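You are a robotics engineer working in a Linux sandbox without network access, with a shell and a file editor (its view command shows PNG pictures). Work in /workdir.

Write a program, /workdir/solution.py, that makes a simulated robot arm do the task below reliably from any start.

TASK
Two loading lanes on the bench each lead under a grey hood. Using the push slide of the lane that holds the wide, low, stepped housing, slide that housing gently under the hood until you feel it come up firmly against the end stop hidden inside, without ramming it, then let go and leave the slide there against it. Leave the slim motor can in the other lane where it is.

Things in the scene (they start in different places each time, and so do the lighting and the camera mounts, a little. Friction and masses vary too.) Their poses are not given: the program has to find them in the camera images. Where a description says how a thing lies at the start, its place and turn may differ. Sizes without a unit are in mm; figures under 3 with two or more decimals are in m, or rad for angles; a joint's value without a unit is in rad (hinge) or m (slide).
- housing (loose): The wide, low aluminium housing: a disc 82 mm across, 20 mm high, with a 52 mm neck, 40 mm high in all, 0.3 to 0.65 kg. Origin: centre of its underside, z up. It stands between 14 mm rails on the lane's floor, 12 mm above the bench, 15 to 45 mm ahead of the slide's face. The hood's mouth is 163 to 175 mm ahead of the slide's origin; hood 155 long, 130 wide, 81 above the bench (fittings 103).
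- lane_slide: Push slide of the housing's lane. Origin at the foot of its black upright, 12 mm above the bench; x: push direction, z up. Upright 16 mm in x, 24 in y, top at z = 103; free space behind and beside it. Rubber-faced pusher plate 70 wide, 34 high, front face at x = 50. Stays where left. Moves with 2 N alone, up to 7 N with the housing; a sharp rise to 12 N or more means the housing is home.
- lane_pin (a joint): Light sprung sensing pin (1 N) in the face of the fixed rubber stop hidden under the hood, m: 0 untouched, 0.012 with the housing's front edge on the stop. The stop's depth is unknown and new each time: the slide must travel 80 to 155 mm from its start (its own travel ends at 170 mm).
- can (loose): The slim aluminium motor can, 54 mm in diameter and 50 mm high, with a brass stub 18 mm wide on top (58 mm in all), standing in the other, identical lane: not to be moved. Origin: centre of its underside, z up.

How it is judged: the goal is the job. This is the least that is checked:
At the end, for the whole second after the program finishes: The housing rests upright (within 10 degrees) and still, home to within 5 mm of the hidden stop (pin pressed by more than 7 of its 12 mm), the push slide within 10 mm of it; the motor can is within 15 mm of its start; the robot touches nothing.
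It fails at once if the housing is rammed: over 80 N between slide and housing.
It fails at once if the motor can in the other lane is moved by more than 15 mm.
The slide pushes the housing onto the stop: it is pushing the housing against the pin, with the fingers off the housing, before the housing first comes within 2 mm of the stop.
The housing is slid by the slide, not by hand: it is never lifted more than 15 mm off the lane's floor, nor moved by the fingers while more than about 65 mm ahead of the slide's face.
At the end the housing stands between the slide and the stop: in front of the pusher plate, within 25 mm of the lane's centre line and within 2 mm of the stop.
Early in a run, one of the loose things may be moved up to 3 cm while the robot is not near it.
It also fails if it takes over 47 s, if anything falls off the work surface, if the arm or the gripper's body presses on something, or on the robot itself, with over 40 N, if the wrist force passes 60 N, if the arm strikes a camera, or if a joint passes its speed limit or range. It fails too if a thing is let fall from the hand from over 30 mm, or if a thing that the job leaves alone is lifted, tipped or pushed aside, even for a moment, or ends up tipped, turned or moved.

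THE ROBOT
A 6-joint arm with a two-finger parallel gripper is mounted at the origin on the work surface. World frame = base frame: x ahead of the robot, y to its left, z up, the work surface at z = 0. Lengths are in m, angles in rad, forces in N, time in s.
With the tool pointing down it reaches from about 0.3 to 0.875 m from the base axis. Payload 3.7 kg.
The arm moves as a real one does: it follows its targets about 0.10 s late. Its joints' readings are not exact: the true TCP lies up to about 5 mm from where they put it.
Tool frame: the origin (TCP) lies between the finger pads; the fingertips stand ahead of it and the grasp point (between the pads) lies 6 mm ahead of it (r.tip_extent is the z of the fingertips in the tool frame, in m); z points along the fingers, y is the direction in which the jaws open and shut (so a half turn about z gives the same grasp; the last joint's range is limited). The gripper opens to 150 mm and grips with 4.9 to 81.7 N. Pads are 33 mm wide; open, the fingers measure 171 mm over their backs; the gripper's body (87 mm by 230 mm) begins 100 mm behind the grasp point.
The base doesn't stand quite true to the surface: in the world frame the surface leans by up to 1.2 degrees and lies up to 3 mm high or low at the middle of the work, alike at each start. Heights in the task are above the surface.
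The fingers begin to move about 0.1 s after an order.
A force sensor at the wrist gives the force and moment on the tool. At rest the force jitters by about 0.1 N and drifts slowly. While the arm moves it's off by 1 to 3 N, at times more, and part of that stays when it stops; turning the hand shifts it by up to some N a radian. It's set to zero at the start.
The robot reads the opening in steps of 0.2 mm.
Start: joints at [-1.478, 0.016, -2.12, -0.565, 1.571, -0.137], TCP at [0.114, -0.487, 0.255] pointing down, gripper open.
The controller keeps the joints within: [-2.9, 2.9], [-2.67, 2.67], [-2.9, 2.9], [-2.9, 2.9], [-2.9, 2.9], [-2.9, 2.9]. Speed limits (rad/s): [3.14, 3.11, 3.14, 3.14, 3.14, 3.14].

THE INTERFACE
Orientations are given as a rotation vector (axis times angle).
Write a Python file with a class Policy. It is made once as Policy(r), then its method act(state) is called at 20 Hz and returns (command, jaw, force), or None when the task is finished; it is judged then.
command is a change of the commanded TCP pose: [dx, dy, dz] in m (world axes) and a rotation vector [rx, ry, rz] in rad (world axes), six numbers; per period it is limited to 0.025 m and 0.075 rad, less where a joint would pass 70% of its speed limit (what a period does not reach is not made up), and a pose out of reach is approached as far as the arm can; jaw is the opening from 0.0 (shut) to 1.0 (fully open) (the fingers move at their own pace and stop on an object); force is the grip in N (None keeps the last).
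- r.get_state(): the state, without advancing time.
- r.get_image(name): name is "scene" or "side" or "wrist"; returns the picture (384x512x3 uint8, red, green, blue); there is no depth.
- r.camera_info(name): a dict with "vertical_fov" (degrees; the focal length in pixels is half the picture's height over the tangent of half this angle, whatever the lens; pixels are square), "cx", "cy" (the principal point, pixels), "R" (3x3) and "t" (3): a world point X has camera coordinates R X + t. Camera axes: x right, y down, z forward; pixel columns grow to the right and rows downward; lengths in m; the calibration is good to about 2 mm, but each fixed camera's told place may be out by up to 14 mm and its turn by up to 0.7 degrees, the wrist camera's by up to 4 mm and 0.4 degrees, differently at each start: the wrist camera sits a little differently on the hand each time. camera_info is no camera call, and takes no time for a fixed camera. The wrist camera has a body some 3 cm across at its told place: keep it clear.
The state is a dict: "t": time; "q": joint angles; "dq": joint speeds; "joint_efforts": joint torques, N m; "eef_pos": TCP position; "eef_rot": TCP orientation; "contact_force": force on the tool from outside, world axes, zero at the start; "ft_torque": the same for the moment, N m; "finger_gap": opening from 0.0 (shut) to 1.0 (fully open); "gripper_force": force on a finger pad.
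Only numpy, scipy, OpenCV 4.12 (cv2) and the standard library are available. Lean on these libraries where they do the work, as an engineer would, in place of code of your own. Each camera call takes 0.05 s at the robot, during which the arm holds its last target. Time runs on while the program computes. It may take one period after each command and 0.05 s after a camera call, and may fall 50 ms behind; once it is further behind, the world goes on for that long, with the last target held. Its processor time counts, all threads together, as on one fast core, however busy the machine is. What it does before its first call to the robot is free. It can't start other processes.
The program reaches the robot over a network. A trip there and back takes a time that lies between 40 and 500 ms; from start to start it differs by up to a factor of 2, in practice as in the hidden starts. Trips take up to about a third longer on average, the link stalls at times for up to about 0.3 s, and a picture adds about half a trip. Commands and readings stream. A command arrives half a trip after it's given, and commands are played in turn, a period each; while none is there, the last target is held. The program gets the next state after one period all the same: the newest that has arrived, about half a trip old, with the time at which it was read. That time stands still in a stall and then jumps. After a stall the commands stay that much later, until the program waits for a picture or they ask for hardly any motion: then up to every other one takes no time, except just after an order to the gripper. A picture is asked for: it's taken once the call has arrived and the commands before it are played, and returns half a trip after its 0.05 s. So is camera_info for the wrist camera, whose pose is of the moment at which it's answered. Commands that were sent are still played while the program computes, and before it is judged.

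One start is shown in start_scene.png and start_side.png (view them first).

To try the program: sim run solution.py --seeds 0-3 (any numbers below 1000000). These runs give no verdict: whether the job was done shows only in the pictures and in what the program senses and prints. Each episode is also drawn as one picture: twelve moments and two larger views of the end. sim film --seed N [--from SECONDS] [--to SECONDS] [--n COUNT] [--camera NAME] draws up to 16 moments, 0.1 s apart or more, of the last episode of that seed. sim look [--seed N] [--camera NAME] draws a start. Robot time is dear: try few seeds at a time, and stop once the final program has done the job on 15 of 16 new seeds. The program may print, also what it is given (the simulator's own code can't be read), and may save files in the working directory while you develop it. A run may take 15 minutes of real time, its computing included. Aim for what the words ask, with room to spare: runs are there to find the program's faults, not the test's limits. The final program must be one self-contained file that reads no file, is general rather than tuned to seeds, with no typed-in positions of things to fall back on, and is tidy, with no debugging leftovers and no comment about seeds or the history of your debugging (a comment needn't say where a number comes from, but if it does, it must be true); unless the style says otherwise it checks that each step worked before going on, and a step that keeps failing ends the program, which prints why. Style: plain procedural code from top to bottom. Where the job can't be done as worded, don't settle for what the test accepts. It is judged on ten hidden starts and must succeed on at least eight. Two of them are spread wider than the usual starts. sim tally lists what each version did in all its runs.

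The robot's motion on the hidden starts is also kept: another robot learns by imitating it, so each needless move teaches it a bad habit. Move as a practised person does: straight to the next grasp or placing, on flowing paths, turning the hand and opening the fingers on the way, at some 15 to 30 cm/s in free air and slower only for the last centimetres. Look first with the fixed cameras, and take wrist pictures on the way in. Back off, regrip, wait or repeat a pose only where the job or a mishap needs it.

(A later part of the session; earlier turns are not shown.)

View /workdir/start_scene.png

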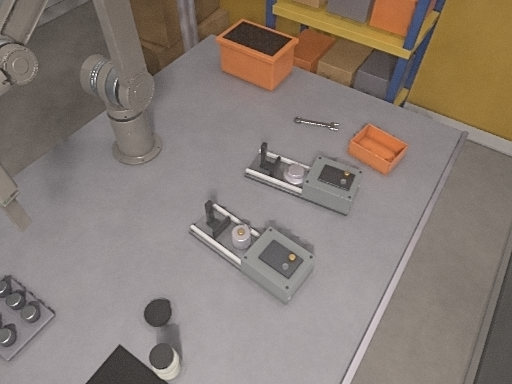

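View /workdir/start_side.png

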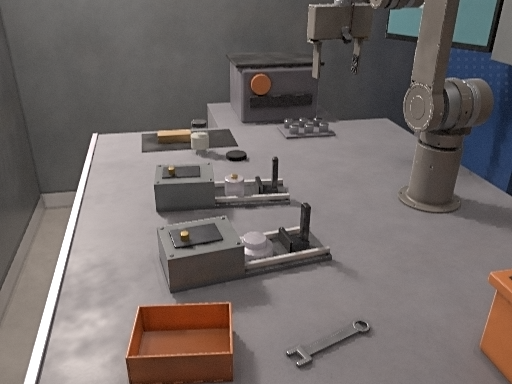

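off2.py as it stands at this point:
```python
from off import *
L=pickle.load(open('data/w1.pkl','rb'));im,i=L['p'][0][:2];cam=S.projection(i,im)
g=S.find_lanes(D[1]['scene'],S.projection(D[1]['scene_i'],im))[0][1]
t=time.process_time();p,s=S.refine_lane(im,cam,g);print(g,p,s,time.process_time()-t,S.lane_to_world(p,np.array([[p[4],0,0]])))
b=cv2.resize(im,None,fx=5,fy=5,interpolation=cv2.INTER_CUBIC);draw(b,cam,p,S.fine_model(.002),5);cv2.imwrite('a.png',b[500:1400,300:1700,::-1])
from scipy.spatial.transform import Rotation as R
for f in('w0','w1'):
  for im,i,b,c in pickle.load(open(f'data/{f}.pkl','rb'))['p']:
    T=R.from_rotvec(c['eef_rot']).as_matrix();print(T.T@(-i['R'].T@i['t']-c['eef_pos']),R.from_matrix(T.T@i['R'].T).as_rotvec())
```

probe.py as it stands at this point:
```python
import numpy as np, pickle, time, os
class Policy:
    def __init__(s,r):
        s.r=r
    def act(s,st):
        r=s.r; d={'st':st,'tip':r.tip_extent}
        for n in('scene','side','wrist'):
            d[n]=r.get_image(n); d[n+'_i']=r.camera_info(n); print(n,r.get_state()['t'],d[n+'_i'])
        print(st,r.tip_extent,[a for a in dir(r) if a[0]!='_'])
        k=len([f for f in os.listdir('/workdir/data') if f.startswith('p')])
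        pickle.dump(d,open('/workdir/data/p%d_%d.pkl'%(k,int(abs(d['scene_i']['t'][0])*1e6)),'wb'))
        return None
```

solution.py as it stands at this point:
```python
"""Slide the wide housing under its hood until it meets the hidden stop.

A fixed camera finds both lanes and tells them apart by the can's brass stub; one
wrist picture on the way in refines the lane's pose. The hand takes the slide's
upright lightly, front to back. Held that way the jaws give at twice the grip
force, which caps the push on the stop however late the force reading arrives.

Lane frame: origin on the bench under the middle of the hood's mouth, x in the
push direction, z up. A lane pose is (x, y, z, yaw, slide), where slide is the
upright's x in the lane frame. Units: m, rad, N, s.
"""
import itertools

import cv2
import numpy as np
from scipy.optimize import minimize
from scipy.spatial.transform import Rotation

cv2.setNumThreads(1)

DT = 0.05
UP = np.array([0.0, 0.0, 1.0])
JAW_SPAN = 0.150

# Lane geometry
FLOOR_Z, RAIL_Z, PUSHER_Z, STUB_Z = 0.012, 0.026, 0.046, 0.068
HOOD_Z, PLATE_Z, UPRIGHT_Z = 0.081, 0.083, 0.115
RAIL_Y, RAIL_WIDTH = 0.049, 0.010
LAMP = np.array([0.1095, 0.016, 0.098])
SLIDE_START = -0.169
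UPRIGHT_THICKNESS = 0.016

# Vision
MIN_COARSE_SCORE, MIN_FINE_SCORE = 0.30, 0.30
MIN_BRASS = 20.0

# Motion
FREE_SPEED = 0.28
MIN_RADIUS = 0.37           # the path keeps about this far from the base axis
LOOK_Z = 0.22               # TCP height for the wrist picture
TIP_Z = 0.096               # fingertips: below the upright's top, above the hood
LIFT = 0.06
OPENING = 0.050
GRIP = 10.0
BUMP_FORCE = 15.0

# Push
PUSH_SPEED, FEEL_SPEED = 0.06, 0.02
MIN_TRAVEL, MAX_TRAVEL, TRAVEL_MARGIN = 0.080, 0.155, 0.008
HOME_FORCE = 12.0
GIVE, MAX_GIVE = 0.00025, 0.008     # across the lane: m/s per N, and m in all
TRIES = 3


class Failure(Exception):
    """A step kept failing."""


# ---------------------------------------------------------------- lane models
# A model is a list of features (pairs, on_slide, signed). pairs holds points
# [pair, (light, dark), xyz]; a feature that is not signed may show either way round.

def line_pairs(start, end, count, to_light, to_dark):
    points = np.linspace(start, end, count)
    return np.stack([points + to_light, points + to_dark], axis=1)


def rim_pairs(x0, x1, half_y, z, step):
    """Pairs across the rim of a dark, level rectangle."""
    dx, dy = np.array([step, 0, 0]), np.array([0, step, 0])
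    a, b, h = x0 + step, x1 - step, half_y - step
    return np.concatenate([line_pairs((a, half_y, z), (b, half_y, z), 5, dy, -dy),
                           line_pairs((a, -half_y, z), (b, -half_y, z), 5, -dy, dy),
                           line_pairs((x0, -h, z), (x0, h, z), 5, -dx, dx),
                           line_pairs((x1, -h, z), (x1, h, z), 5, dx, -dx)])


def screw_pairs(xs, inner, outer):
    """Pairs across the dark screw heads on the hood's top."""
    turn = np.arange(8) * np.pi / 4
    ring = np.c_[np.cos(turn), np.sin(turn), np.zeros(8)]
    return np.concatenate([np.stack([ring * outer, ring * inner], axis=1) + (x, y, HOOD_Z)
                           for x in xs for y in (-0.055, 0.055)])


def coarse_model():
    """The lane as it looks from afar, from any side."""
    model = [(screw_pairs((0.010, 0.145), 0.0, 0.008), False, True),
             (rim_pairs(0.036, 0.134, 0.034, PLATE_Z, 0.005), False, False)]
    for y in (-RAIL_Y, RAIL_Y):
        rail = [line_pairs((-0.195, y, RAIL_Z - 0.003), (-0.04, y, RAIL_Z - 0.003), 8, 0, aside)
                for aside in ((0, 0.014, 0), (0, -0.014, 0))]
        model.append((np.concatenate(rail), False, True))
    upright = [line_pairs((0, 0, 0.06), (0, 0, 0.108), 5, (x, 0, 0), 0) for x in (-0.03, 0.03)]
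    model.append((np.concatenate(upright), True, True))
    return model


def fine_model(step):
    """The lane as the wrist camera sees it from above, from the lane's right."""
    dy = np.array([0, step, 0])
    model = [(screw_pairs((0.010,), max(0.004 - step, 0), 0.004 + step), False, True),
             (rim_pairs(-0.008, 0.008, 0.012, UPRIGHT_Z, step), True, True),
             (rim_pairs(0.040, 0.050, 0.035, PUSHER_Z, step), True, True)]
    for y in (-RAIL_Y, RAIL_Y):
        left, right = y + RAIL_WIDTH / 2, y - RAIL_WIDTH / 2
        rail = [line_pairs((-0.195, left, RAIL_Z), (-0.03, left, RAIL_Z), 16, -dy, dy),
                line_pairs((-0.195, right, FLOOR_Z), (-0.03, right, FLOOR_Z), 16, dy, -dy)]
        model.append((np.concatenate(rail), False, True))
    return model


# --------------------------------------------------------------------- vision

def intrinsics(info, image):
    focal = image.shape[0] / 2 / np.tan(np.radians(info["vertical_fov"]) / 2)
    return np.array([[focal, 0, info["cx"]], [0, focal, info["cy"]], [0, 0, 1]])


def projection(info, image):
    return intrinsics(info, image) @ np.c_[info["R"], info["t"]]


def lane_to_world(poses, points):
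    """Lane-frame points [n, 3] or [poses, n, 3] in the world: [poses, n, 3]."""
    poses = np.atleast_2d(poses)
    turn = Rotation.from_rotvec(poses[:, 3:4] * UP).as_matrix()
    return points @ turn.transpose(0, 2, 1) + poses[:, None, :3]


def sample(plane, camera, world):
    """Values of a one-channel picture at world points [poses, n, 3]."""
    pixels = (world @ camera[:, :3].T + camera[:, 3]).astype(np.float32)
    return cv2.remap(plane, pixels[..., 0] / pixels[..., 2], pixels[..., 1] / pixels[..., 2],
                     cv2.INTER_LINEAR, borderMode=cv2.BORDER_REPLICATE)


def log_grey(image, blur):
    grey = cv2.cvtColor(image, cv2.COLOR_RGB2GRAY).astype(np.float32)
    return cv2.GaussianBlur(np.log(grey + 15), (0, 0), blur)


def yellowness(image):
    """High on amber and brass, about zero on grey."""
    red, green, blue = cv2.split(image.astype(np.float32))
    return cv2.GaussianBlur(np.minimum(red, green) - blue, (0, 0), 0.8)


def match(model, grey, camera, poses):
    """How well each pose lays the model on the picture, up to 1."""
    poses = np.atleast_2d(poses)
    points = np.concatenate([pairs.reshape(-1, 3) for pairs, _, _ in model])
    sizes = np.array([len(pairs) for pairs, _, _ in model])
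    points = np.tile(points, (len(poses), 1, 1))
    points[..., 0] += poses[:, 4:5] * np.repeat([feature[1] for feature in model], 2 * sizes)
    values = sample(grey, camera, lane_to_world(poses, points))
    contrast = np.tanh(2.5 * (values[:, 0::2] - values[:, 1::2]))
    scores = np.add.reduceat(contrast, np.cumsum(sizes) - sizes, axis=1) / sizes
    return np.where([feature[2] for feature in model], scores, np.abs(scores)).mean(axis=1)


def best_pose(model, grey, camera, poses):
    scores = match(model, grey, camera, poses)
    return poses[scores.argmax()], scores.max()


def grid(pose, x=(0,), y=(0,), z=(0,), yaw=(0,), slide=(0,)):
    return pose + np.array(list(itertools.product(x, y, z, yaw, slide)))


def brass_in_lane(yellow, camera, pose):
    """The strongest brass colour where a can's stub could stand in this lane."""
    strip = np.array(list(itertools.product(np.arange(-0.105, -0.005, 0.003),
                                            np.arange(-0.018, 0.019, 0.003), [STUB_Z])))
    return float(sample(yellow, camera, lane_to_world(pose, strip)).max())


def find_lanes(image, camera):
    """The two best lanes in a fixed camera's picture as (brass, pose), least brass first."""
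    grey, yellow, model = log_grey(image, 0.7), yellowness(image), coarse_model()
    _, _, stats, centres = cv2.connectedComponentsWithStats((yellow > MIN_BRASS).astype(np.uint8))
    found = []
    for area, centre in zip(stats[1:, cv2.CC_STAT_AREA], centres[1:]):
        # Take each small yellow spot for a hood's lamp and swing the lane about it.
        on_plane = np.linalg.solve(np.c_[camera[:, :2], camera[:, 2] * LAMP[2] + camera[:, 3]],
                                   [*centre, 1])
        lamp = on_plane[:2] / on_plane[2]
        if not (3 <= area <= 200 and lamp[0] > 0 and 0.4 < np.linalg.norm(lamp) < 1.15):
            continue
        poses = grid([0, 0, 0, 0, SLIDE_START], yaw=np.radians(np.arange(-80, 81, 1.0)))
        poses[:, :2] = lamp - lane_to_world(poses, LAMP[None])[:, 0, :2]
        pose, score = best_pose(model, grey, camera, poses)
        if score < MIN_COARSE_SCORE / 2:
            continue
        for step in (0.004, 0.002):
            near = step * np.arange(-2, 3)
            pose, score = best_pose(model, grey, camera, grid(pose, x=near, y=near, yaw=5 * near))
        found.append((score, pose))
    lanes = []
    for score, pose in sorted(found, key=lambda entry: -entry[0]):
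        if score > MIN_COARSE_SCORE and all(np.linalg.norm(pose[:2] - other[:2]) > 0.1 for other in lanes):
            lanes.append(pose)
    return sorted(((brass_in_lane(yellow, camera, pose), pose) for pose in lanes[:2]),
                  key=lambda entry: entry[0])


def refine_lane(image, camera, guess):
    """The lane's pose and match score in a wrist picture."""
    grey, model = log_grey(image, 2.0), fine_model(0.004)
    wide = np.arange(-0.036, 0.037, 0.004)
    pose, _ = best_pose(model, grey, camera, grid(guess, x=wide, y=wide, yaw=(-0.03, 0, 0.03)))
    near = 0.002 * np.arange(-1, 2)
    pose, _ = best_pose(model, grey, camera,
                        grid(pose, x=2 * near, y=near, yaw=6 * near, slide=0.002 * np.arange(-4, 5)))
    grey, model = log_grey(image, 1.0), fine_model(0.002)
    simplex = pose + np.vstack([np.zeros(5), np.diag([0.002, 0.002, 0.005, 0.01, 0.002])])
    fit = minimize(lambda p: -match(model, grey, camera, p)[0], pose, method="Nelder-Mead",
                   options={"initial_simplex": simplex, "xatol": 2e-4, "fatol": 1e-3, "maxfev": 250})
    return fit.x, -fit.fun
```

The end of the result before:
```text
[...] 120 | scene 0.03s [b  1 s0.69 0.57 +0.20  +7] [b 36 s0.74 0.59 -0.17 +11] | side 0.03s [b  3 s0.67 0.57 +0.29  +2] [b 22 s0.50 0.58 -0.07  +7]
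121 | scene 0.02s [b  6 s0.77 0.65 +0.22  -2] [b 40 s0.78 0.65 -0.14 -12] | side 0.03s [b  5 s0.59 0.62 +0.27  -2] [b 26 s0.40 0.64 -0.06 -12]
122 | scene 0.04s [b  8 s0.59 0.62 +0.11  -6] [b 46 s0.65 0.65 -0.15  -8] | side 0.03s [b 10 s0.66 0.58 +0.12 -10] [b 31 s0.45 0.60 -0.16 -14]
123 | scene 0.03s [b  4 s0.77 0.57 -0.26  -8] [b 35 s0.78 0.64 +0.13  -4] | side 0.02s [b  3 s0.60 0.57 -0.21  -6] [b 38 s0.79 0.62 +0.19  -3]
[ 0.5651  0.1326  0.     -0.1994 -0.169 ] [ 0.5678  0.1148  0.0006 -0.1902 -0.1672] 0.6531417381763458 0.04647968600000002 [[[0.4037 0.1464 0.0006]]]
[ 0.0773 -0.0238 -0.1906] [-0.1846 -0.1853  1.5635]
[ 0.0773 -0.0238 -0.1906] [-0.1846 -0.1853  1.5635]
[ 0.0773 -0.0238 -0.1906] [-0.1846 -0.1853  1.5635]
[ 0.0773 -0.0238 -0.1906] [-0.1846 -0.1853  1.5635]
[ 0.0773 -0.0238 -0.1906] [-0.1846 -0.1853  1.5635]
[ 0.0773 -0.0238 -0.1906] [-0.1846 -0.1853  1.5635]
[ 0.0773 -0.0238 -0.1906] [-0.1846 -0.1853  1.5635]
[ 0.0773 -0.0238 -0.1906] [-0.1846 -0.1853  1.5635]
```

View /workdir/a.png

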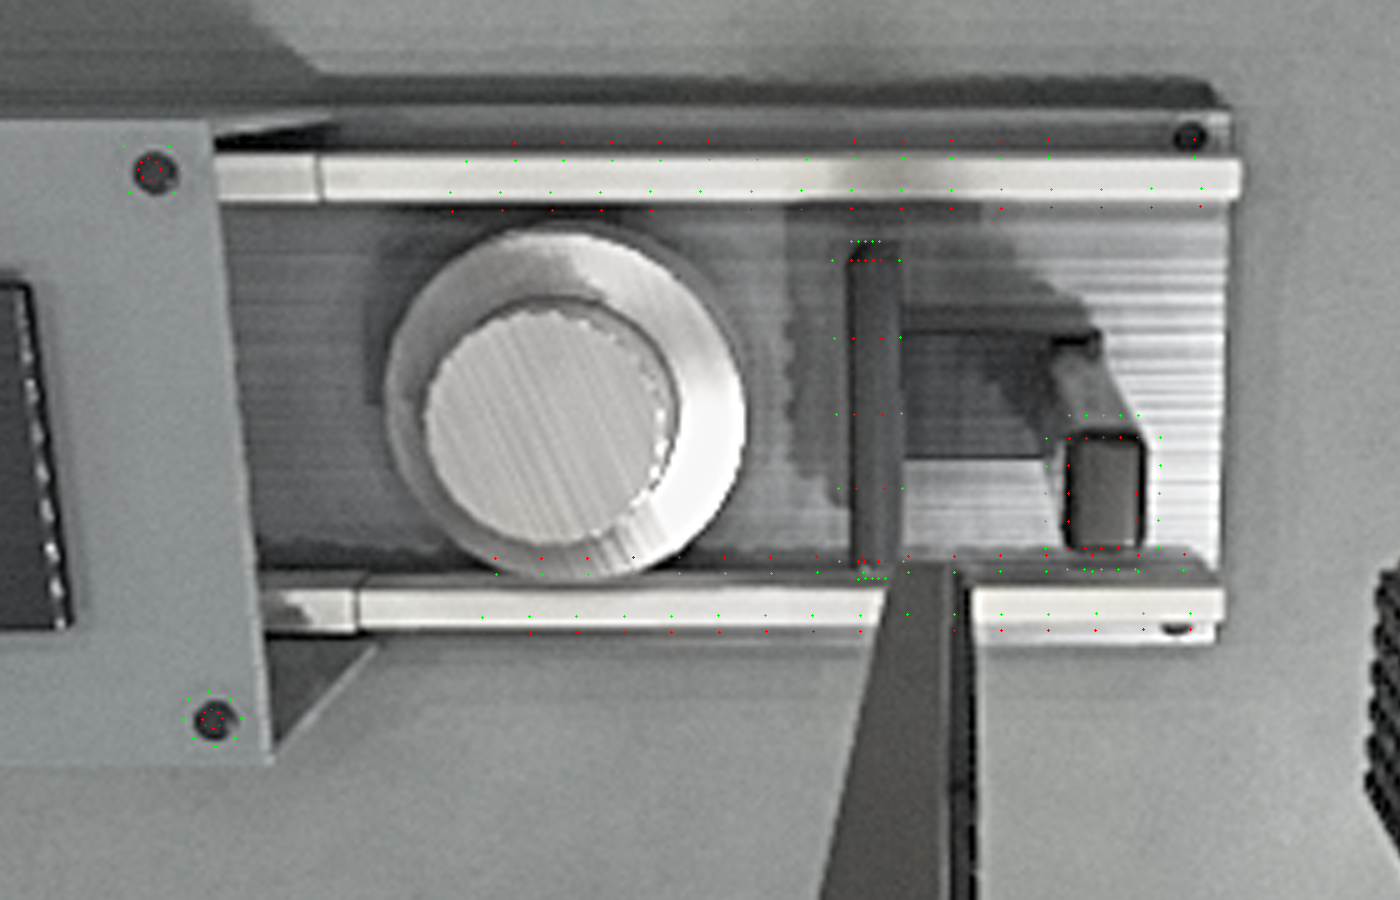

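```bash
cd /workdir; python3 - <<'E'
s=open('solution.py').read()
a=s.index("        left, right = y + RAIL_WIDTH"); b=s.index("        model.append((np.concatenate(rail), False, True))\n    return model")
s=s[:a]+'''        edges = [(y + side * RAIL_WIDTH / 2, side * dy) for side in (-1, 1)]
        rail = [line_pairs((-0.195, edge, RAIL_Z), (-0.03, edge, RAIL_Z), 16, -out, out)
                for edge, out in edges]
'''+s[b:]
s=s.replace("sees it from above, from the lane's right.","sees it from above.")
s=s.replace("FLOOR_Z, RAIL_Z, PUSHER_Z, STUB_Z = 0.012, 0.026","RAIL_Z, PUSHER_Z, STUB_Z = 0.026")
s=s.replace("import itertools\n","import itertools\nfrom types import SimpleNamespace\n")
s=s.replace('''def intrinsics(info, image):
    focal = image.shape[0] / 2 / np.tan(np.radians(info["vertical_fov"]) / 2)
    return np.array([[focal, 0, info["cx"]], [0, focal, info["cy"]], [0, 0, 1]])


def projection(info, image):
    return intrinsics(info, image) @ np.c_[info["R"], info["t"]]
''','''def projection(info, image):
    """A camera's 3x4 matrix from world points to pixels."""
    focal = image.shape[0] / 2 / np.tan(np.radians(info["vertical_fov"]) / 2)
    lens = np.array([[focal, 0, info["cx"]], [0, focal, info["cy"]], [0, 0, 1]])
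    return lens @ np.c_[info["R"], info["t"]]
''')
s+='''

# --------------------------------------------------------------------- motion
# These are generators: each yield is one control period. arm holds the commanded
# position, rotation and opening, and the newest state.

def tool_frame(state):
    frame = np.eye(4)
    frame[:3, :3] = Rotation.from_rotvec(state["eef_rot"]).as_matrix()
    frame[:3, 3] = state["eef_pos"]
    return frame


def upright_at(pose, height):
    return lane_to_world(pose, np.array([[pose[4], 0, height]]))[0, 0]


def hand_rotation(pose):
    """Pointing down, with the jaws opening along the lane."""
    return Rotation.from_euler("xz", [np.pi, pose[3] - np.pi / 2])


def gap(arm):
    return arm.state["finger_gap"] * JAW_SPAN


def step(arm, position=None, rotation=None):
    """Command a pose for one period; what is left out is held."""
    position = arm.position if position is None else position
    rotation = arm.rotation if rotation is None else rotation
    command = np.r_[position - arm.position, (rotation * arm.rotation.inv()).as_rotvec()]
    arm.position, arm.rotation = position, rotation
    arm.state = yield command, arm.opening / JAW_SPAN, GRIP


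def wait_until(arm, done, timeout):
    for _ in range(round(timeout / DT)):
        if done():
            break
        yield from step(arm)
    return done()


def glide(arm, goal, rotation=None, via=None, speed=FREE_SPEED):
    """Move smoothly to goal on a curve drawn towards via, turning the hand on the way."""
    start, start_rotation = arm.position, arm.rotation
    turn = ((start_rotation if rotation is None else rotation) * start_rotation.inv()).as_rotvec()
    via = (start + goal) / 2 if via is None else via
    u = np.linspace(0, 1, 60)[:, None]
    curve = (1 - u) ** 2 * start + 2 * u * (1 - u) * via + u ** 2 * goal
    along = np.r_[0, np.cumsum(np.linalg.norm(np.diff(curve, axis=0), axis=1))]
    cruise = max(along[-1] / speed, np.linalg.norm(turn) / TURN_SPEED, RAMP_TIME)
    pace = np.convolve(np.ones(round(cruise / DT)), np.hanning(round(RAMP_TIME / DT) + 2)[1:-1])
    force_before = arm.state["contact_force"]
    for share in np.cumsum(pace) / pace.sum():
        position = np.array([np.interp(share * along[-1], along, axis) for axis in curve.T])
        yield from step(arm, position, Rotation.from_rotvec(share * turn) * start_rotation)
        if np.linalg.norm(arm.state["contact_force"] - force_before) > BUMP_FORCE:
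            yield from step(arm, arm.state["eef_pos"] + 0.005 * UP)
            raise Failure("the hand bumped into something")


def clear_of_base(start, goal):
    """A via point that bows the way from start to goal out to MIN_RADIUS."""
    middle = (start + goal) / 2
    radius = np.linalg.norm(middle[:2])
    return middle + np.r_[middle[:2] / radius, 0] * 2 * max(MIN_RADIUS - radius, 0)


# ------------------------------------------------------------ steps of the job

def find_housing_lane(r):
    """The rough pose of the lane without the can, from a fixed camera."""
    for name in ("scene", "side") * TRIES:
        image = r.get_image(name)
        lanes = find_lanes(image, projection(r.camera_info(name), image))
        if len(lanes) == 2 and lanes[1][0] > max(MIN_BRASS, 2 * lanes[0][0]):
            return lanes[0][1]
    raise Failure("the fixed cameras do not show two lanes with a can in just one")


def look_at_lane(r, arm, mount, pose):
    """Go above the upright and return the lane's pose as the wrist camera sees it."""
    for _ in range(TRIES):
        goal = upright_at(pose, LOOK_Z)
        yield from glide(arm, goal, hand_rotation(pose), clear_of_base(arm.position, goal))
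        image = r.get_image("wrist")
        arm.state = r.get_state()
        camera = projection(mount.info, image) @ mount.tool @ np.linalg.inv(tool_frame(arm.state))
        seen, score = refine_lane(image, camera, pose)
        if score > MIN_FINE_SCORE and abs(seen[2]) < MAX_BENCH_Z:
            if brass_in_lane(yellowness(image), camera, seen) > 2 * MIN_BRASS:
                raise Failure("the wrist camera shows the can in the chosen lane")
            return seen
        pose = find_housing_lane(r)
    raise Failure("the wrist camera does not show the lane")


def take_upright(r, arm, pose):
    """Grip the upright. Returns the force reading of the free hand, or None on a miss."""
    goal = upright_at(pose, TIP_Z + r.tip_extent)
    via = np.r_[goal[:2], arm.position[2] - 0.02]
    yield from glide(arm, goal, hand_rotation(pose), via, DOWN_SPEED)
    arm.opening = 0.0
    readings = [arm.state["contact_force"]]
    for _ in range(round(JAW_TIME / DT)):
        yield from step(arm)
        if gap(arm) > UPRIGHT_THICKNESS + 0.012:
            readings.append(arm.state["contact_force"])
        elif arm.state["gripper_force"] > GRIP / 2:
            return np.mean(readings[-3:], axis=0) if gap(arm) > UPRIGHT_THICKNESS - 0.003 else None
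    return None


def push_home(arm, pose, free_force):
    """Push the slide until the stop is felt. Returns its travel and the force on the stop."""
    ahead = np.array([np.cos(pose[3]), np.sin(pose[3]), 0])
    start, speed = arm.position, 0.0
    pushed, given = 0.0, np.zeros(3)

    def resistance():
        return (free_force - arm.state["contact_force"]) @ ahead

    def jaws_given():
        return (gap(arm) - UPRIGHT_THICKNESS) / 2

    def blocked():
        return resistance() > HOME_FORCE or jaws_given() > 0.004

    def settled():
        return np.abs(arm.state["dq"]).max() < 0.008

    for _ in range(TRIES):
        while not blocked():
            if pushed > MAX_TRAVEL + 2 * TRAVEL_MARGIN:
                raise Failure("no stop was felt within the slide's travel")
            wanted = np.interp(pushed, [MIN_TRAVEL - 0.025, MIN_TRAVEL - 0.005], [PUSH_SPEED, FEEL_SPEED])
            speed = min(wanted, speed + PUSH_ACCELERATION * DT)
            pushed += speed * DT
            # Yield to forces across the lane, so that the slide's guide leads the hand.
            across = arm.state["contact_force"] - free_force + resistance() * ahead
            given = np.clip(given + GIVE * DT * across, -MAX_GIVE, MAX_GIVE)
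            yield from step(arm, start + pushed * ahead + given)
        speed = 0.0
        yield from wait_until(arm, settled, 1.0)
        travel = (arm.state["eef_pos"] - start) @ ahead - jaws_given()
        if resistance() < HOME_FORCE:
            continue
        if travel > MAX_TRAVEL + TRAVEL_MARGIN:
            raise Failure("the slide reached its own end without meeting the stop")
        if travel > MIN_TRAVEL - TRAVEL_MARGIN:
            return travel, resistance()
        # Held up short of any stop: ease off and come again.
        pushed = max(travel - 0.010, 0.0)
        yield from glide(arm, start + pushed * ahead + given, speed=PUSH_SPEED)
        yield from wait_until(arm, settled, 1.0)
    raise Failure("the slide keeps sticking short of the stop")


def let_go(arm):
    """Open the jaws and lift the hand clear of the upright."""
    arm.opening = OPENING if arm.opening else max(OPENING, gap(arm) + 0.015)
    opened = yield from wait_until(
        arm, lambda: gap(arm) > UPRIGHT_THICKNESS + 0.006 and arm.state["gripper_force"] < 1.0, JAW_TIME)
    if not opened:
        raise Failure("the jaws did not open")
    yield from glide(arm, arm.position + LIFT * UP, speed=DOWN_SPEED)


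def job(r):
    state = r.get_state()
    arm = SimpleNamespace(state=state, position=np.array(state["eef_pos"]),
                          rotation=Rotation.from_rotvec(state["eef_rot"]), opening=OPENING)
    mount = SimpleNamespace(info=r.camera_info("wrist"), tool=tool_frame(state))
    try:
        pose = find_housing_lane(r)
        for _ in range(TRIES):
            pose = yield from look_at_lane(r, arm, mount, pose)
            free_force = yield from take_upright(r, arm, pose)
            if free_force is not None:
                break
            yield from let_go(arm)
        else:
            raise Failure("the jaws keep missing the upright")
        travel, force = yield from push_home(arm, pose, free_force)
        yield from let_go(arm)
        print(f"Housing home after {travel * 1000:.0f} mm of slide travel, pressed with {force:.0f} N.")
    except Failure as failure:
        print(f"Stopped: {failure}.")
        if arm.opening == 0.0:
            yield from let_go(arm)


class Policy:
    def __init__(self, r):
        self.steps = job(r)
        self.started = False

    def act(self, state):
        message, self.started = (state if self.started else None), True
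        try:
            return self.steps.send(message)
        except StopIteration:
            return None
'''
s=s.replace("FREE_SPEED = 0.28\n","FREE_SPEED, DOWN_SPEED, TURN_SPEED = 0.28, 0.18, 1.0\nRAMP_TIME = 0.5\nJAW_TIME = 2.0              # longest wait for the jaws\n")
s=s.replace("PUSH_SPEED, FEEL_SPEED = 0.06, 0.02\n","PUSH_SPEED, FEEL_SPEED, PUSH_ACCELERATION = 0.06, 0.02, 0.2\n")
s=s.replace("MIN_BRASS = 20.0\n","MIN_BRASS = 20.0\nMAX_BENCH_Z = 0.020         # a fit that puts the bench further from z = 0 is wrong\n")
s=s.replace("    arm.opening = OPENING if arm.opening else max(OPENING, gap(arm) + 0.015)","    arm.opening = max(OPENING, gap(arm) + 0.015)")
open('solution.py','w').write(s)
E
cat > mk.sh <<'E'
# solution + recorder -> dev.py
cat solution.py > dev.py; cat >> dev.py <<'F'

import pickle, os, time
_P=Policy; _ref=refine_lane; _fl=find_lanes; LOG={'s':[],'w':[],'f':[]}
def refine_lane(im,cam,g):
    p,s=_ref(im,cam,g); LOG['w'].append((im,cam,g,p,s)); print('wrist',np.round(p,4),round(s,2),'d',np.round((upright_at(p,0)-upright_at(g,0))*1e3),round(np.degrees(p[3]-g[3]),1),'brass',round(brass_in_lane(yellowness(im),cam,p))); return p,s
def find_lanes(im,cam):
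    L=_fl(im,cam); LOG['f'].append((im,cam,L)); print('fixed',[(round(b),np.round(p[[0,1,3]],3).tolist()) for b,p in L]); return L
class Policy(_P):
    def __init__(s,r): super().__init__(r); s.r=r
    def act(s,st):
        o=super().act(st); LOG['s'].append((st,o))
        if o is None:
            LOG['end']=(s.r.get_image('wrist'),s.r.camera_info('wrist'))
            n='/workdir/data/r%03d.pkl'%len([f for f in os.listdir('/workdir/data') if f[0]=='r'])
            n=n[:-4]+'_%d.pkl'%int(abs(LOG['f'][0][1][0,3])*1000); pickle.dump(LOG,open(n,'wb')); print(n,'t',st['t'])
        return o
F
E
sh mk.sh; OMP_NUM_THREADS=1 python3 off2.py | head -1; sim run dev.py --seeds 0-2
```

```text
[ 0.5651  0.1326  0.     -0.1994 -0.169 ] [ 0.5671  0.1148  0.0023 -0.1886 -0.1664] 0.7269858980178834 0.05505097099999995 [[[0.4036 0.146  0.0023]]]
seed 0: ran (14.08 s, 0.05 s of it while the program computed)
  peaks (forces smoothed over 0.04 s; joint_speed as a share of its limit): {'wrist_N': 26.31, 'joint_speed': 0.3}
  printed:
    fixed [(6, [0.565, 0.133, -0.199]), (48, [0.592, -0.107, -0.157])]
    wrist [ 0.5675  0.116   0.0034 -0.188  -0.1667] 0.77 d [  4. -19.   3.] 0.7 brass 3
    Housing home after 141 mm of slide travel, pressed with 20 N.
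    /workdir/data/r002_189932.pkl t 12.2167
seed 1: ran (9.45 s, 0.06 s of it while the program computed)
  peaks (forces smoothed over 0.04 s; joint_speed as a share of its limit): {'wrist_N': 26.27, 'joint_speed': 0.23}
  printed:
    fixed [(10, [0.646, -0.108, 0.175]), (40, [0.608, 0.199, -0.357])]
    wrist [ 0.636  -0.1113  0.0064  0.1776 -0.1604] 0.63 d [-1. -2.  6.] 0.2 brass 5
    Housing home after 82 mm of slide travel, pressed with 20 N.
    /workdir/data/r000_167975.pkl t 7.8
seed 2: ran (12.77 s)
  peaks (forces smoothed over 0.04 s; joint_speed as a share of its limit): {'wrist_N': 26.8, 'joint_speed': 0.29}
  printed:
    fixed [(4, [0.582, 0.205, -0.167]), (49, [0.638, -0.118, -0.003])]
    wrist [ 0.5851  0.1913  0.0023 -0.1636 -0.1639] 0.69 d [  8. -15.   2.] 0.2 brass 0
    Housing home after 125 mm of slide travel, pressed with 20 N.
    /workdir/data/r001_165266.pkl t 11.0917
seed 0 drawn, picture: /workdir/pics/film_9_0.png
seed 1 drawn, picture: /workdir/pics/film_9_1.png
seed 2 drawn, picture: /workdir/pics/film_9_2.png
3 run
```

```bash
cd /workdir; cat > tr.py <<'E'
import pickle,sys,numpy as np
np.set_printoptions(precision=1,suppress=True)
L=pickle.load(open(sys.argv[1],'rb'));p=L['w'][-1][3];import solution as S
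up=S.upright_at(p,0);up[2]=0;yaw=p[3];Rm=np.array([[np.cos(yaw),np.sin(yaw),0],[-np.sin(yaw),np.cos(yaw),0],[0,0,1]])
n=len(L['s'])
for k,(s,o) in enumerate(L['s']):
    if k%4==0 or k>n-45: print(k,round(s['t'],2),Rm@(s['eef_pos']-up)*1e3,'v',None if o is None else Rm@o[0][:3]*2e4,'F',Rm@s['contact_force'],round(s['finger_gap']*150,1),round(s['gripper_force'],1),o and round(o[1],2),round(abs(s['dq']).max(),3))
E
python3 tr.py data/r002*
```

View /workdir/pics/film_9_1.png

```text
0 0.0 [-166.3 -676.8  255.2] v [ 2.3  3.3 -0.2] F [0. 0. 0.] 150.0 0.0 0.33 0.002
4 0.6 [-166.3 -676.8  255.2] v [ 78.  116.4  -6.8] F [-0.  -0.1  0. ] 150.0 0.0 0.33 0.003
8 0.8 [-164.8 -675.   255.2] v [142.9 236.4 -13.6] F [-1.1 -0.5 -0.4] 133.6 0.0 0.33 0.136
12 1.0 [-148.5 -650.   253.5] v [130.9 247.8 -13.9] F [-0.2 -0.4 -1.1] 98.7 0.0 0.33 0.516
16 1.2 [-120.6 -603.5  251.1] v [115.6 255.3 -14. ] F [ 1.2  1.5 -0.7] 63.4 0.0 0.33 0.66
20 1.4 [ -94.4 -553.9  248.6] v [ 99.7 261.9 -14. ] F [-0.   1.9 -0.9] 50.2 0.0 0.33 0.712
24 1.6 [ -71.1 -503.1  246.2] v [ 84.  267.4 -14. ] F [0.4 1.3 0.5] 50.0 0.0 0.33 0.757
28 1.8 [ -51.2 -450.7  243.4] v [ 67.7 272.  -13.9] F [-0.6  0.5 -0.6] 50.0 0.0 0.33 0.808
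32 2.0 [ -34.5 -397.1  240.7] v [ 51.5 275.5 -13.7] F [ 1.  -0.3  0.2] 50.0 0.0 0.33 0.855
36 2.2 [ -21.1 -342.6  237.9] v [ 36.  278.  -13.6] F [-0.6 -1.1  0.3] 50.0 0.0 0.33 0.898
40 2.4 [ -11.4 -287.2  234.7] v [ 20.7 279.5 -13.4] F [ 1.2 -0.5 -1.2] 50.0 0.0 0.33 0.929
44 2.6 [  -4.3 -231.6  232.9] v [  6.3 280.2 -13.1] F [ 0.9 -1.7 -0.3] 50.0 0.0 0.33 0.937
48 2.8 [  -1.2 -175.7  229.3] v [ -7.6 280.2 -12.9] F [ 2.6 -0.  -1.9] 50.0 0.0 0.33 0.93
52 3.0 [  -0.  -119.7  226.8] v [-20.2 275.6 -12.5] F [ 0.9 -2.9  0.8] 50.0 0.0 0.33 0.902
56 3.2 [ -1.7 -63.8 224.3] v [-15.3 139.3  -6.2] F [ 1.3 -1.4 -0.2] 50.0 0.0 0.33 0.862
60 3.4 [ -5.7 -11.1 221.8] v [-0.4  4.  -0.2] F [ 1.  -0.7  0.8] 50.0 0.0 0.33 0.636
64 3.97 [ -7.9  17.5 220.6] v [ 13.9 -31.8 -45.8] F [ 1.7 -0.5 -0.3] 50.0 0.0 0.33 0.006
68 4.17 [ -7.1  17.4 220.4] v [  17.7  -40.5 -160.6] F [ 1.7 -0.6  0.1] 50.0 0.0 0.33 0.067
72 4.37 [ -3.5  11.5 210.1] v [   6.5  -14.8 -177.9] F [ 0.8 -0.2  0. ] 50.0 0.0 0.33 0.502
76 4.57 [ -0.6   3.4 178.5] v [   0.9   -2.1 -121.1] F [ 2.6  0.1 -0.7] 50.0 0.0 0.33 0.826
80 4.77 [  0.1   0.2 142.8] v [  0.   -0.  -12.1] F [ 1.  -2.2  0.2] 50.0 0.0 0.33 0.811
84 4.97 [ -0.9  -0.9 118.5] v [0. 0. 0.] F [ 1.9 -0.3 -0.5] 50.0 0.0 0.0 0.288
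88 5.17 [  0.2  -0.4 116.4] v [0. 0. 0.] F [ 1.7 -1.  -0.2] 48.8 0.0 0.0 0.01
92 5.37 [  0.5  -0.3 117. ] v [0. 0. 0.] F [ 1.8 -0.4  0.1] 17.8 0.0 0.0 0.004
96 5.57 [  0.5  -0.3 117. ] v [40.   0.3 -0.4] F [ 2.9  0.4 -1.5] 16.0 10.0 0.0 0.004
100 5.77 [  0.7  -0.3 117. ] v [60.  -0.4  0.1] F [-0.7 -2.3  0.6] 16.0 10.0 0.0 0.029
104 5.97 [  9.6  -0.2 117.1] v [60.  -1.   1.1] F [ 0.2 -5.   4.4] 16.0 10.0 0.0 0.156
108 6.17 [ 22.3  -0.3 117.3] v [60.  -1.   1.3] F [-1.1 -4.7  5.1] 16.0 10.0 0.0 0.147
112 6.37 [ 34.2  -0.4 117.5] v [60.  -0.8  1.3] F [-1.7 -4.1  5. ] 16.0 10.0 0.0 0.148
116 6.57 [ 46.1  -0.4 117.7] v [47.8 -0.8  1.1] F [-2.2 -4.1  4.6] 16.0 10.0 0.0 0.154
120 6.77 [ 58.   -0.5 117.9] v [31.4 -0.5  1.1] F [-1.5 -3.   4.6] 16.0 10.0 0.0 0.148
124 6.97 [ 67.5  -0.5 118.1] v [20.6 -0.4  1.2] F [-1.3 -2.3  5. ] 16.0 10.0 0.0 0.099
128 7.17 [ 73.5  -0.6 118.2] v [20.   0.   1.4] F [-1.3 -0.7  5.8] 16.0 10.0 0.0 0.065
132 7.37 [ 77.5  -0.6 118.2] v [20.   0.1  1.1] F [-1.1 -0.2  4.4] 16.0 10.0 0.0 0.051
136 7.57 [ 81.3  -0.6 118.3] v [20.   0.4  0.8] F [-1.   0.9  3.2] 16.0 10.0 0.0 0.054
140 7.77 [ 85.2  -0.7 118.4] v [20.   0.6  0.6] F [-1.3  1.5  2.3] 16.0 10.0 0.0 0.053
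144 7.97 [ 89.2  -0.7 118.4] v [20.   0.5  0.3] F [-1.2  1.3  1.2] 16.0 10.0 0.0 0.055
148 8.17 [ 93.2  -0.7 118.5] v [20.   0.5  0.1] F [-1.6  1.3  0.2] 16.0 10.0 0.0 0.053
152 8.37 [ 97.2  -0.7 118.6] v [20.   0.3 -0.2] F [-1.3  0.3 -0.7] 16.0 10.0 0.0 0.055
156 8.57 [101.3  -0.7 118.7] v [20.   0.3 -0.4] F [-0.8  0.4 -1.4] 16.0 10.0 0.0 0.054
160 8.77 [105.5  -0.7 118.7] v [20.   0.1 -0.3] F [-0.5 -0.3 -1.1] 16.0 10.0 0.0 0.055
164 8.97 [109.6  -0.7 118.8] v [20.  -0.4  0.1] F [-1.5 -2.3  0.4] 16.0 10.0 0.0 0.052
168 9.17 [113.7  -0.7 118.9] v [20.  -0.5  0.2] F [-1.1 -2.8  0.8] 16.0 10.0 0.0 0.057
172 9.37 [117.8  -0.7 118.9] v [20.  -0.5  0.4] F [-1.  -2.8  1.6] 16.0 10.0 0.0 0.053
176 9.57 [121.8  -0.8 119. ] v [20.  -0.7  0.6] F [-1.  -3.5  2.5] 16.0 10.0 0.0 0.055
180 9.77 [125.7  -0.8 119. ] v [20.  -0.7  0.8] F [-1.4 -3.5  3.1] 16.0 10.0 0.0 0.055
184 9.97 [129.6  -0.8 119.1] v [20.  -0.7  0.8] F [-2.5 -3.6  3.3] 16.0 10.0 0.0 0.054
186 10.07 [131.5  -0.8 119.1] v [20.  -0.5  0.8] F [-1.9 -2.9  3.3] 16.0 10.0 0.0 0.053
187 10.12 [132.5  -0.8 119.2] v [20.  -0.5  0.8] F [-1.4 -2.9  3.4] 16.0 10.0 0.0 0.054
188 10.17 [133.5  -0.8 119.2] v [20.  -0.4  0.9] F [-2.3 -2.3  3.5] 16.0 10.0 0.0 0.055
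189 10.22 [134.4  -0.8 119.2] v [20.  -0.5  0.8] F [-2.5 -2.7  3.4] 16.0 10.0 0.0 0.055
190 10.27 [135.4  -0.8 119.2] v [20.  -0.5  0.8] F [-2.4 -2.8  3. ] 16.0 10.0 0.0 0.054
191 10.32 [136.4  -0.9 119.2] v [20.  -0.5  0.8] F [-2.  -2.9  3.2] 16.0 10.0 0.0 0.058
192 10.37 [137.4  -0.9 119.2] v [20.  -0.5  0.7] F [-2.  -2.7  2.9] 16.0 10.0 0.0 0.056
193 10.42 [138.3  -0.9 119.3] v [20.  -0.2  0.8] F [-2.3 -1.8  3.2] 16.0 10.0 0.0 0.056
194 10.47 [139.3  -0.9 119.3] v [20.  -0.1  0.6] F [-1.9 -1.2  2.6] 16.0 10.0 0.0 0.061
195 10.52 [140.2  -0.9 119.3] v [20.  -0.4  1.6] F [-6.5 -2.5  6.4] 16.0 10.0 0.0 0.052
196 10.57 [140.7  -0.8 119.2] v [0. 0. 0.] F [-18.1  -5.5  18.8] 16.2 10.0 0.0 0.046
197 10.62 [141.   -0.8 119. ] v [0. 0. 0.] F [-18.3  -5.   17.1] 16.5 10.0 0.0 0.043
198 10.67 [141.6  -0.7 119. ] v [0. 0. 0.] F [-18.   -5.1  17.5] 17.8 10.0 0.0 0.048
199 10.72 [142.5  -0.7 119. ] v [0. 0. 0.] F [-18.3  -5.1  17.2] 19.5 10.0 0.0 0.058
200 10.77 [143.4  -0.7 119. ] v [0. 0. 0.] F [-18.8  -5.   16.5] 21.5 10.0 0.0 0.055
201 10.82 [144.3  -0.7 119. ] v [0. 0. 0.] F [-18.2  -5.   15.7] 23.1 10.0 0.0 0.037
202 10.87 [144.7  -0.7 119. ] v [0. 0. 0.] F [-18.4  -4.7  16.1] 23.9 10.0 0.0 0.014
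203 10.92 [144.9  -0.7 119. ] v [0. 0. 0.] F [-18.3  -4.5  16.3] 24.3 10.0 0.33 0.003
204 10.97 [144.8  -0.7 119. ] v [0. 0. 0.] F [-18.5  -4.5  16.6] 24.3 10.0 0.33 0.004
205 11.02 [144.8  -0.7 119. ] v [0. 0. 0.] F [-18.4  -4.5  16.6] 24.3 10.0 0.33 0.004
206 11.07 [144.8  -0.7 119. ] v [0. 0. 0.] F [-18.5  -4.4  16.6] 24.3 10.0 0.33 0.002
207 11.12 [144.8  -0.7 119. ] v [0. 0. 0.] F [-18.6  -4.6  16.6] 24.3 10.0 0.33 0.003
208 11.17 [144.8  -0.7 119. ] v [0. 0. 0.] F [-18.6  -4.6  16.7] 24.3 10.0 0.33 0.002
209 11.22 [145.1  -0.7 119. ] v [0. 0. 0.] F [-1.5 -1.1  1.7] 25.5 1.3 0.33 0.019
210 11.27 [145.8  -0.7 119.3] v [0.  0.  1.7] F [ 1.2 -0.4  0.3] 31.3 0.0 0.33 0.028
211 11.32 [146.5  -0.7 119.6] v [0.  0.  8.1] F [ 1.3 -0.7  0.1] 39.2 0.0 0.33 0.014
212 11.37 [146.8  -0.8 119.6] v [ 0.   0.  20.6] F [ 1.4 -0.4 -0.1] 45.9 0.0 0.33 0.006
213 11.42 [146.9  -0.9 119.6] v [-0.  -0.  38.6] F [ 1.4 -0.6 -0.3] 48.6 0.0 0.33 0.003
214 11.47 [147.   -1.  119.6] v [ 0. -0. 60.] F [ 1.4 -0.4 -0.4] 49.5 0.0 0.33 0.003
215 11.52 [147.   -1.  119.7] v [-0.   0.  81.4] F [ 1.4 -0.3 -0.1] 49.8 0.0 0.33 0.004
216 11.57 [147.   -1.1 119.7] v [ 0.  -0.  99.4] F [ 1.4 -0.2 -0.1] 50.0 0.0 0.33 0.004
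217 11.62 [147.1  -1.1 119.7] v [  0.    0.  111.9] F [ 1.3 -0.4 -0.3] 50.0 0.0 0.33 0.013
218 11.67 [146.9  -1.2 120.1] v [ -0.   -0.  118.3] F [ 1.6 -0.6 -0.2] 50.0 0.0 0.33 0.097
219 11.72 [146.5  -1.3 121.3] v [  0.   0. 120.] F [ 1.8 -0.9 -0.5] 50.0 0.0 0.33 0.161
220 11.77 [146.3  -1.4 123.8] v [  0.    0.  118.3] F [ 1.6 -1.1 -0.6] 50.0 0.0 0.33 0.224
221 11.82 [146.3  -1.4 127.7] v [ -0.    0.  111.9] F [ 1.1 -1.1 -0.4] 50.0 0.0 0.33 0.289
222 11.87 [146.5  -1.3 132.7] v [ 0.   0.  99.4] F [ 0.6 -1.  -0.5] 50.0 0.0 0.33 0.335
223 11.92 [146.7  -1.3 138.5] v [ 0.  -0.  81.4] F [ 3.1 -0.4  0.5] 50.0 0.0 0.33 0.369
224 11.97 [146.9  -1.2 144.7] v [ 0.  0. 60.] F [ 2.2 -0.7 -0.9] 50.0 0.0 0.33 0.391
225 12.02 [147.1  -1.1 150.9] v [ 0.   0.  38.6] F [ 1.9 -1.3 -1. ] 50.0 0.0 0.33 0.395
226 12.07 [147.3  -1.1 157.1] v [ 0.   0.  20.6] F [ 2.1 -0.3 -0.4] 50.0 0.0 0.33 0.389
227 12.12 [147.4  -1.1 163. ] v [0.  0.  8.1] F [ 2.2 -0.7  0.5] 50.0 0.0 0.33 0.364
228 12.17 [147.6  -1.  168.4] v [0.  0.  1.7] F [ 1.8 -0.6 -0.8] 50.0 0.0 0.33 0.316
229 12.22 [147.7  -1.  173. ] v None F [ 1.9 -0.8  1. ] 50.0 0.0 None 0.257
```

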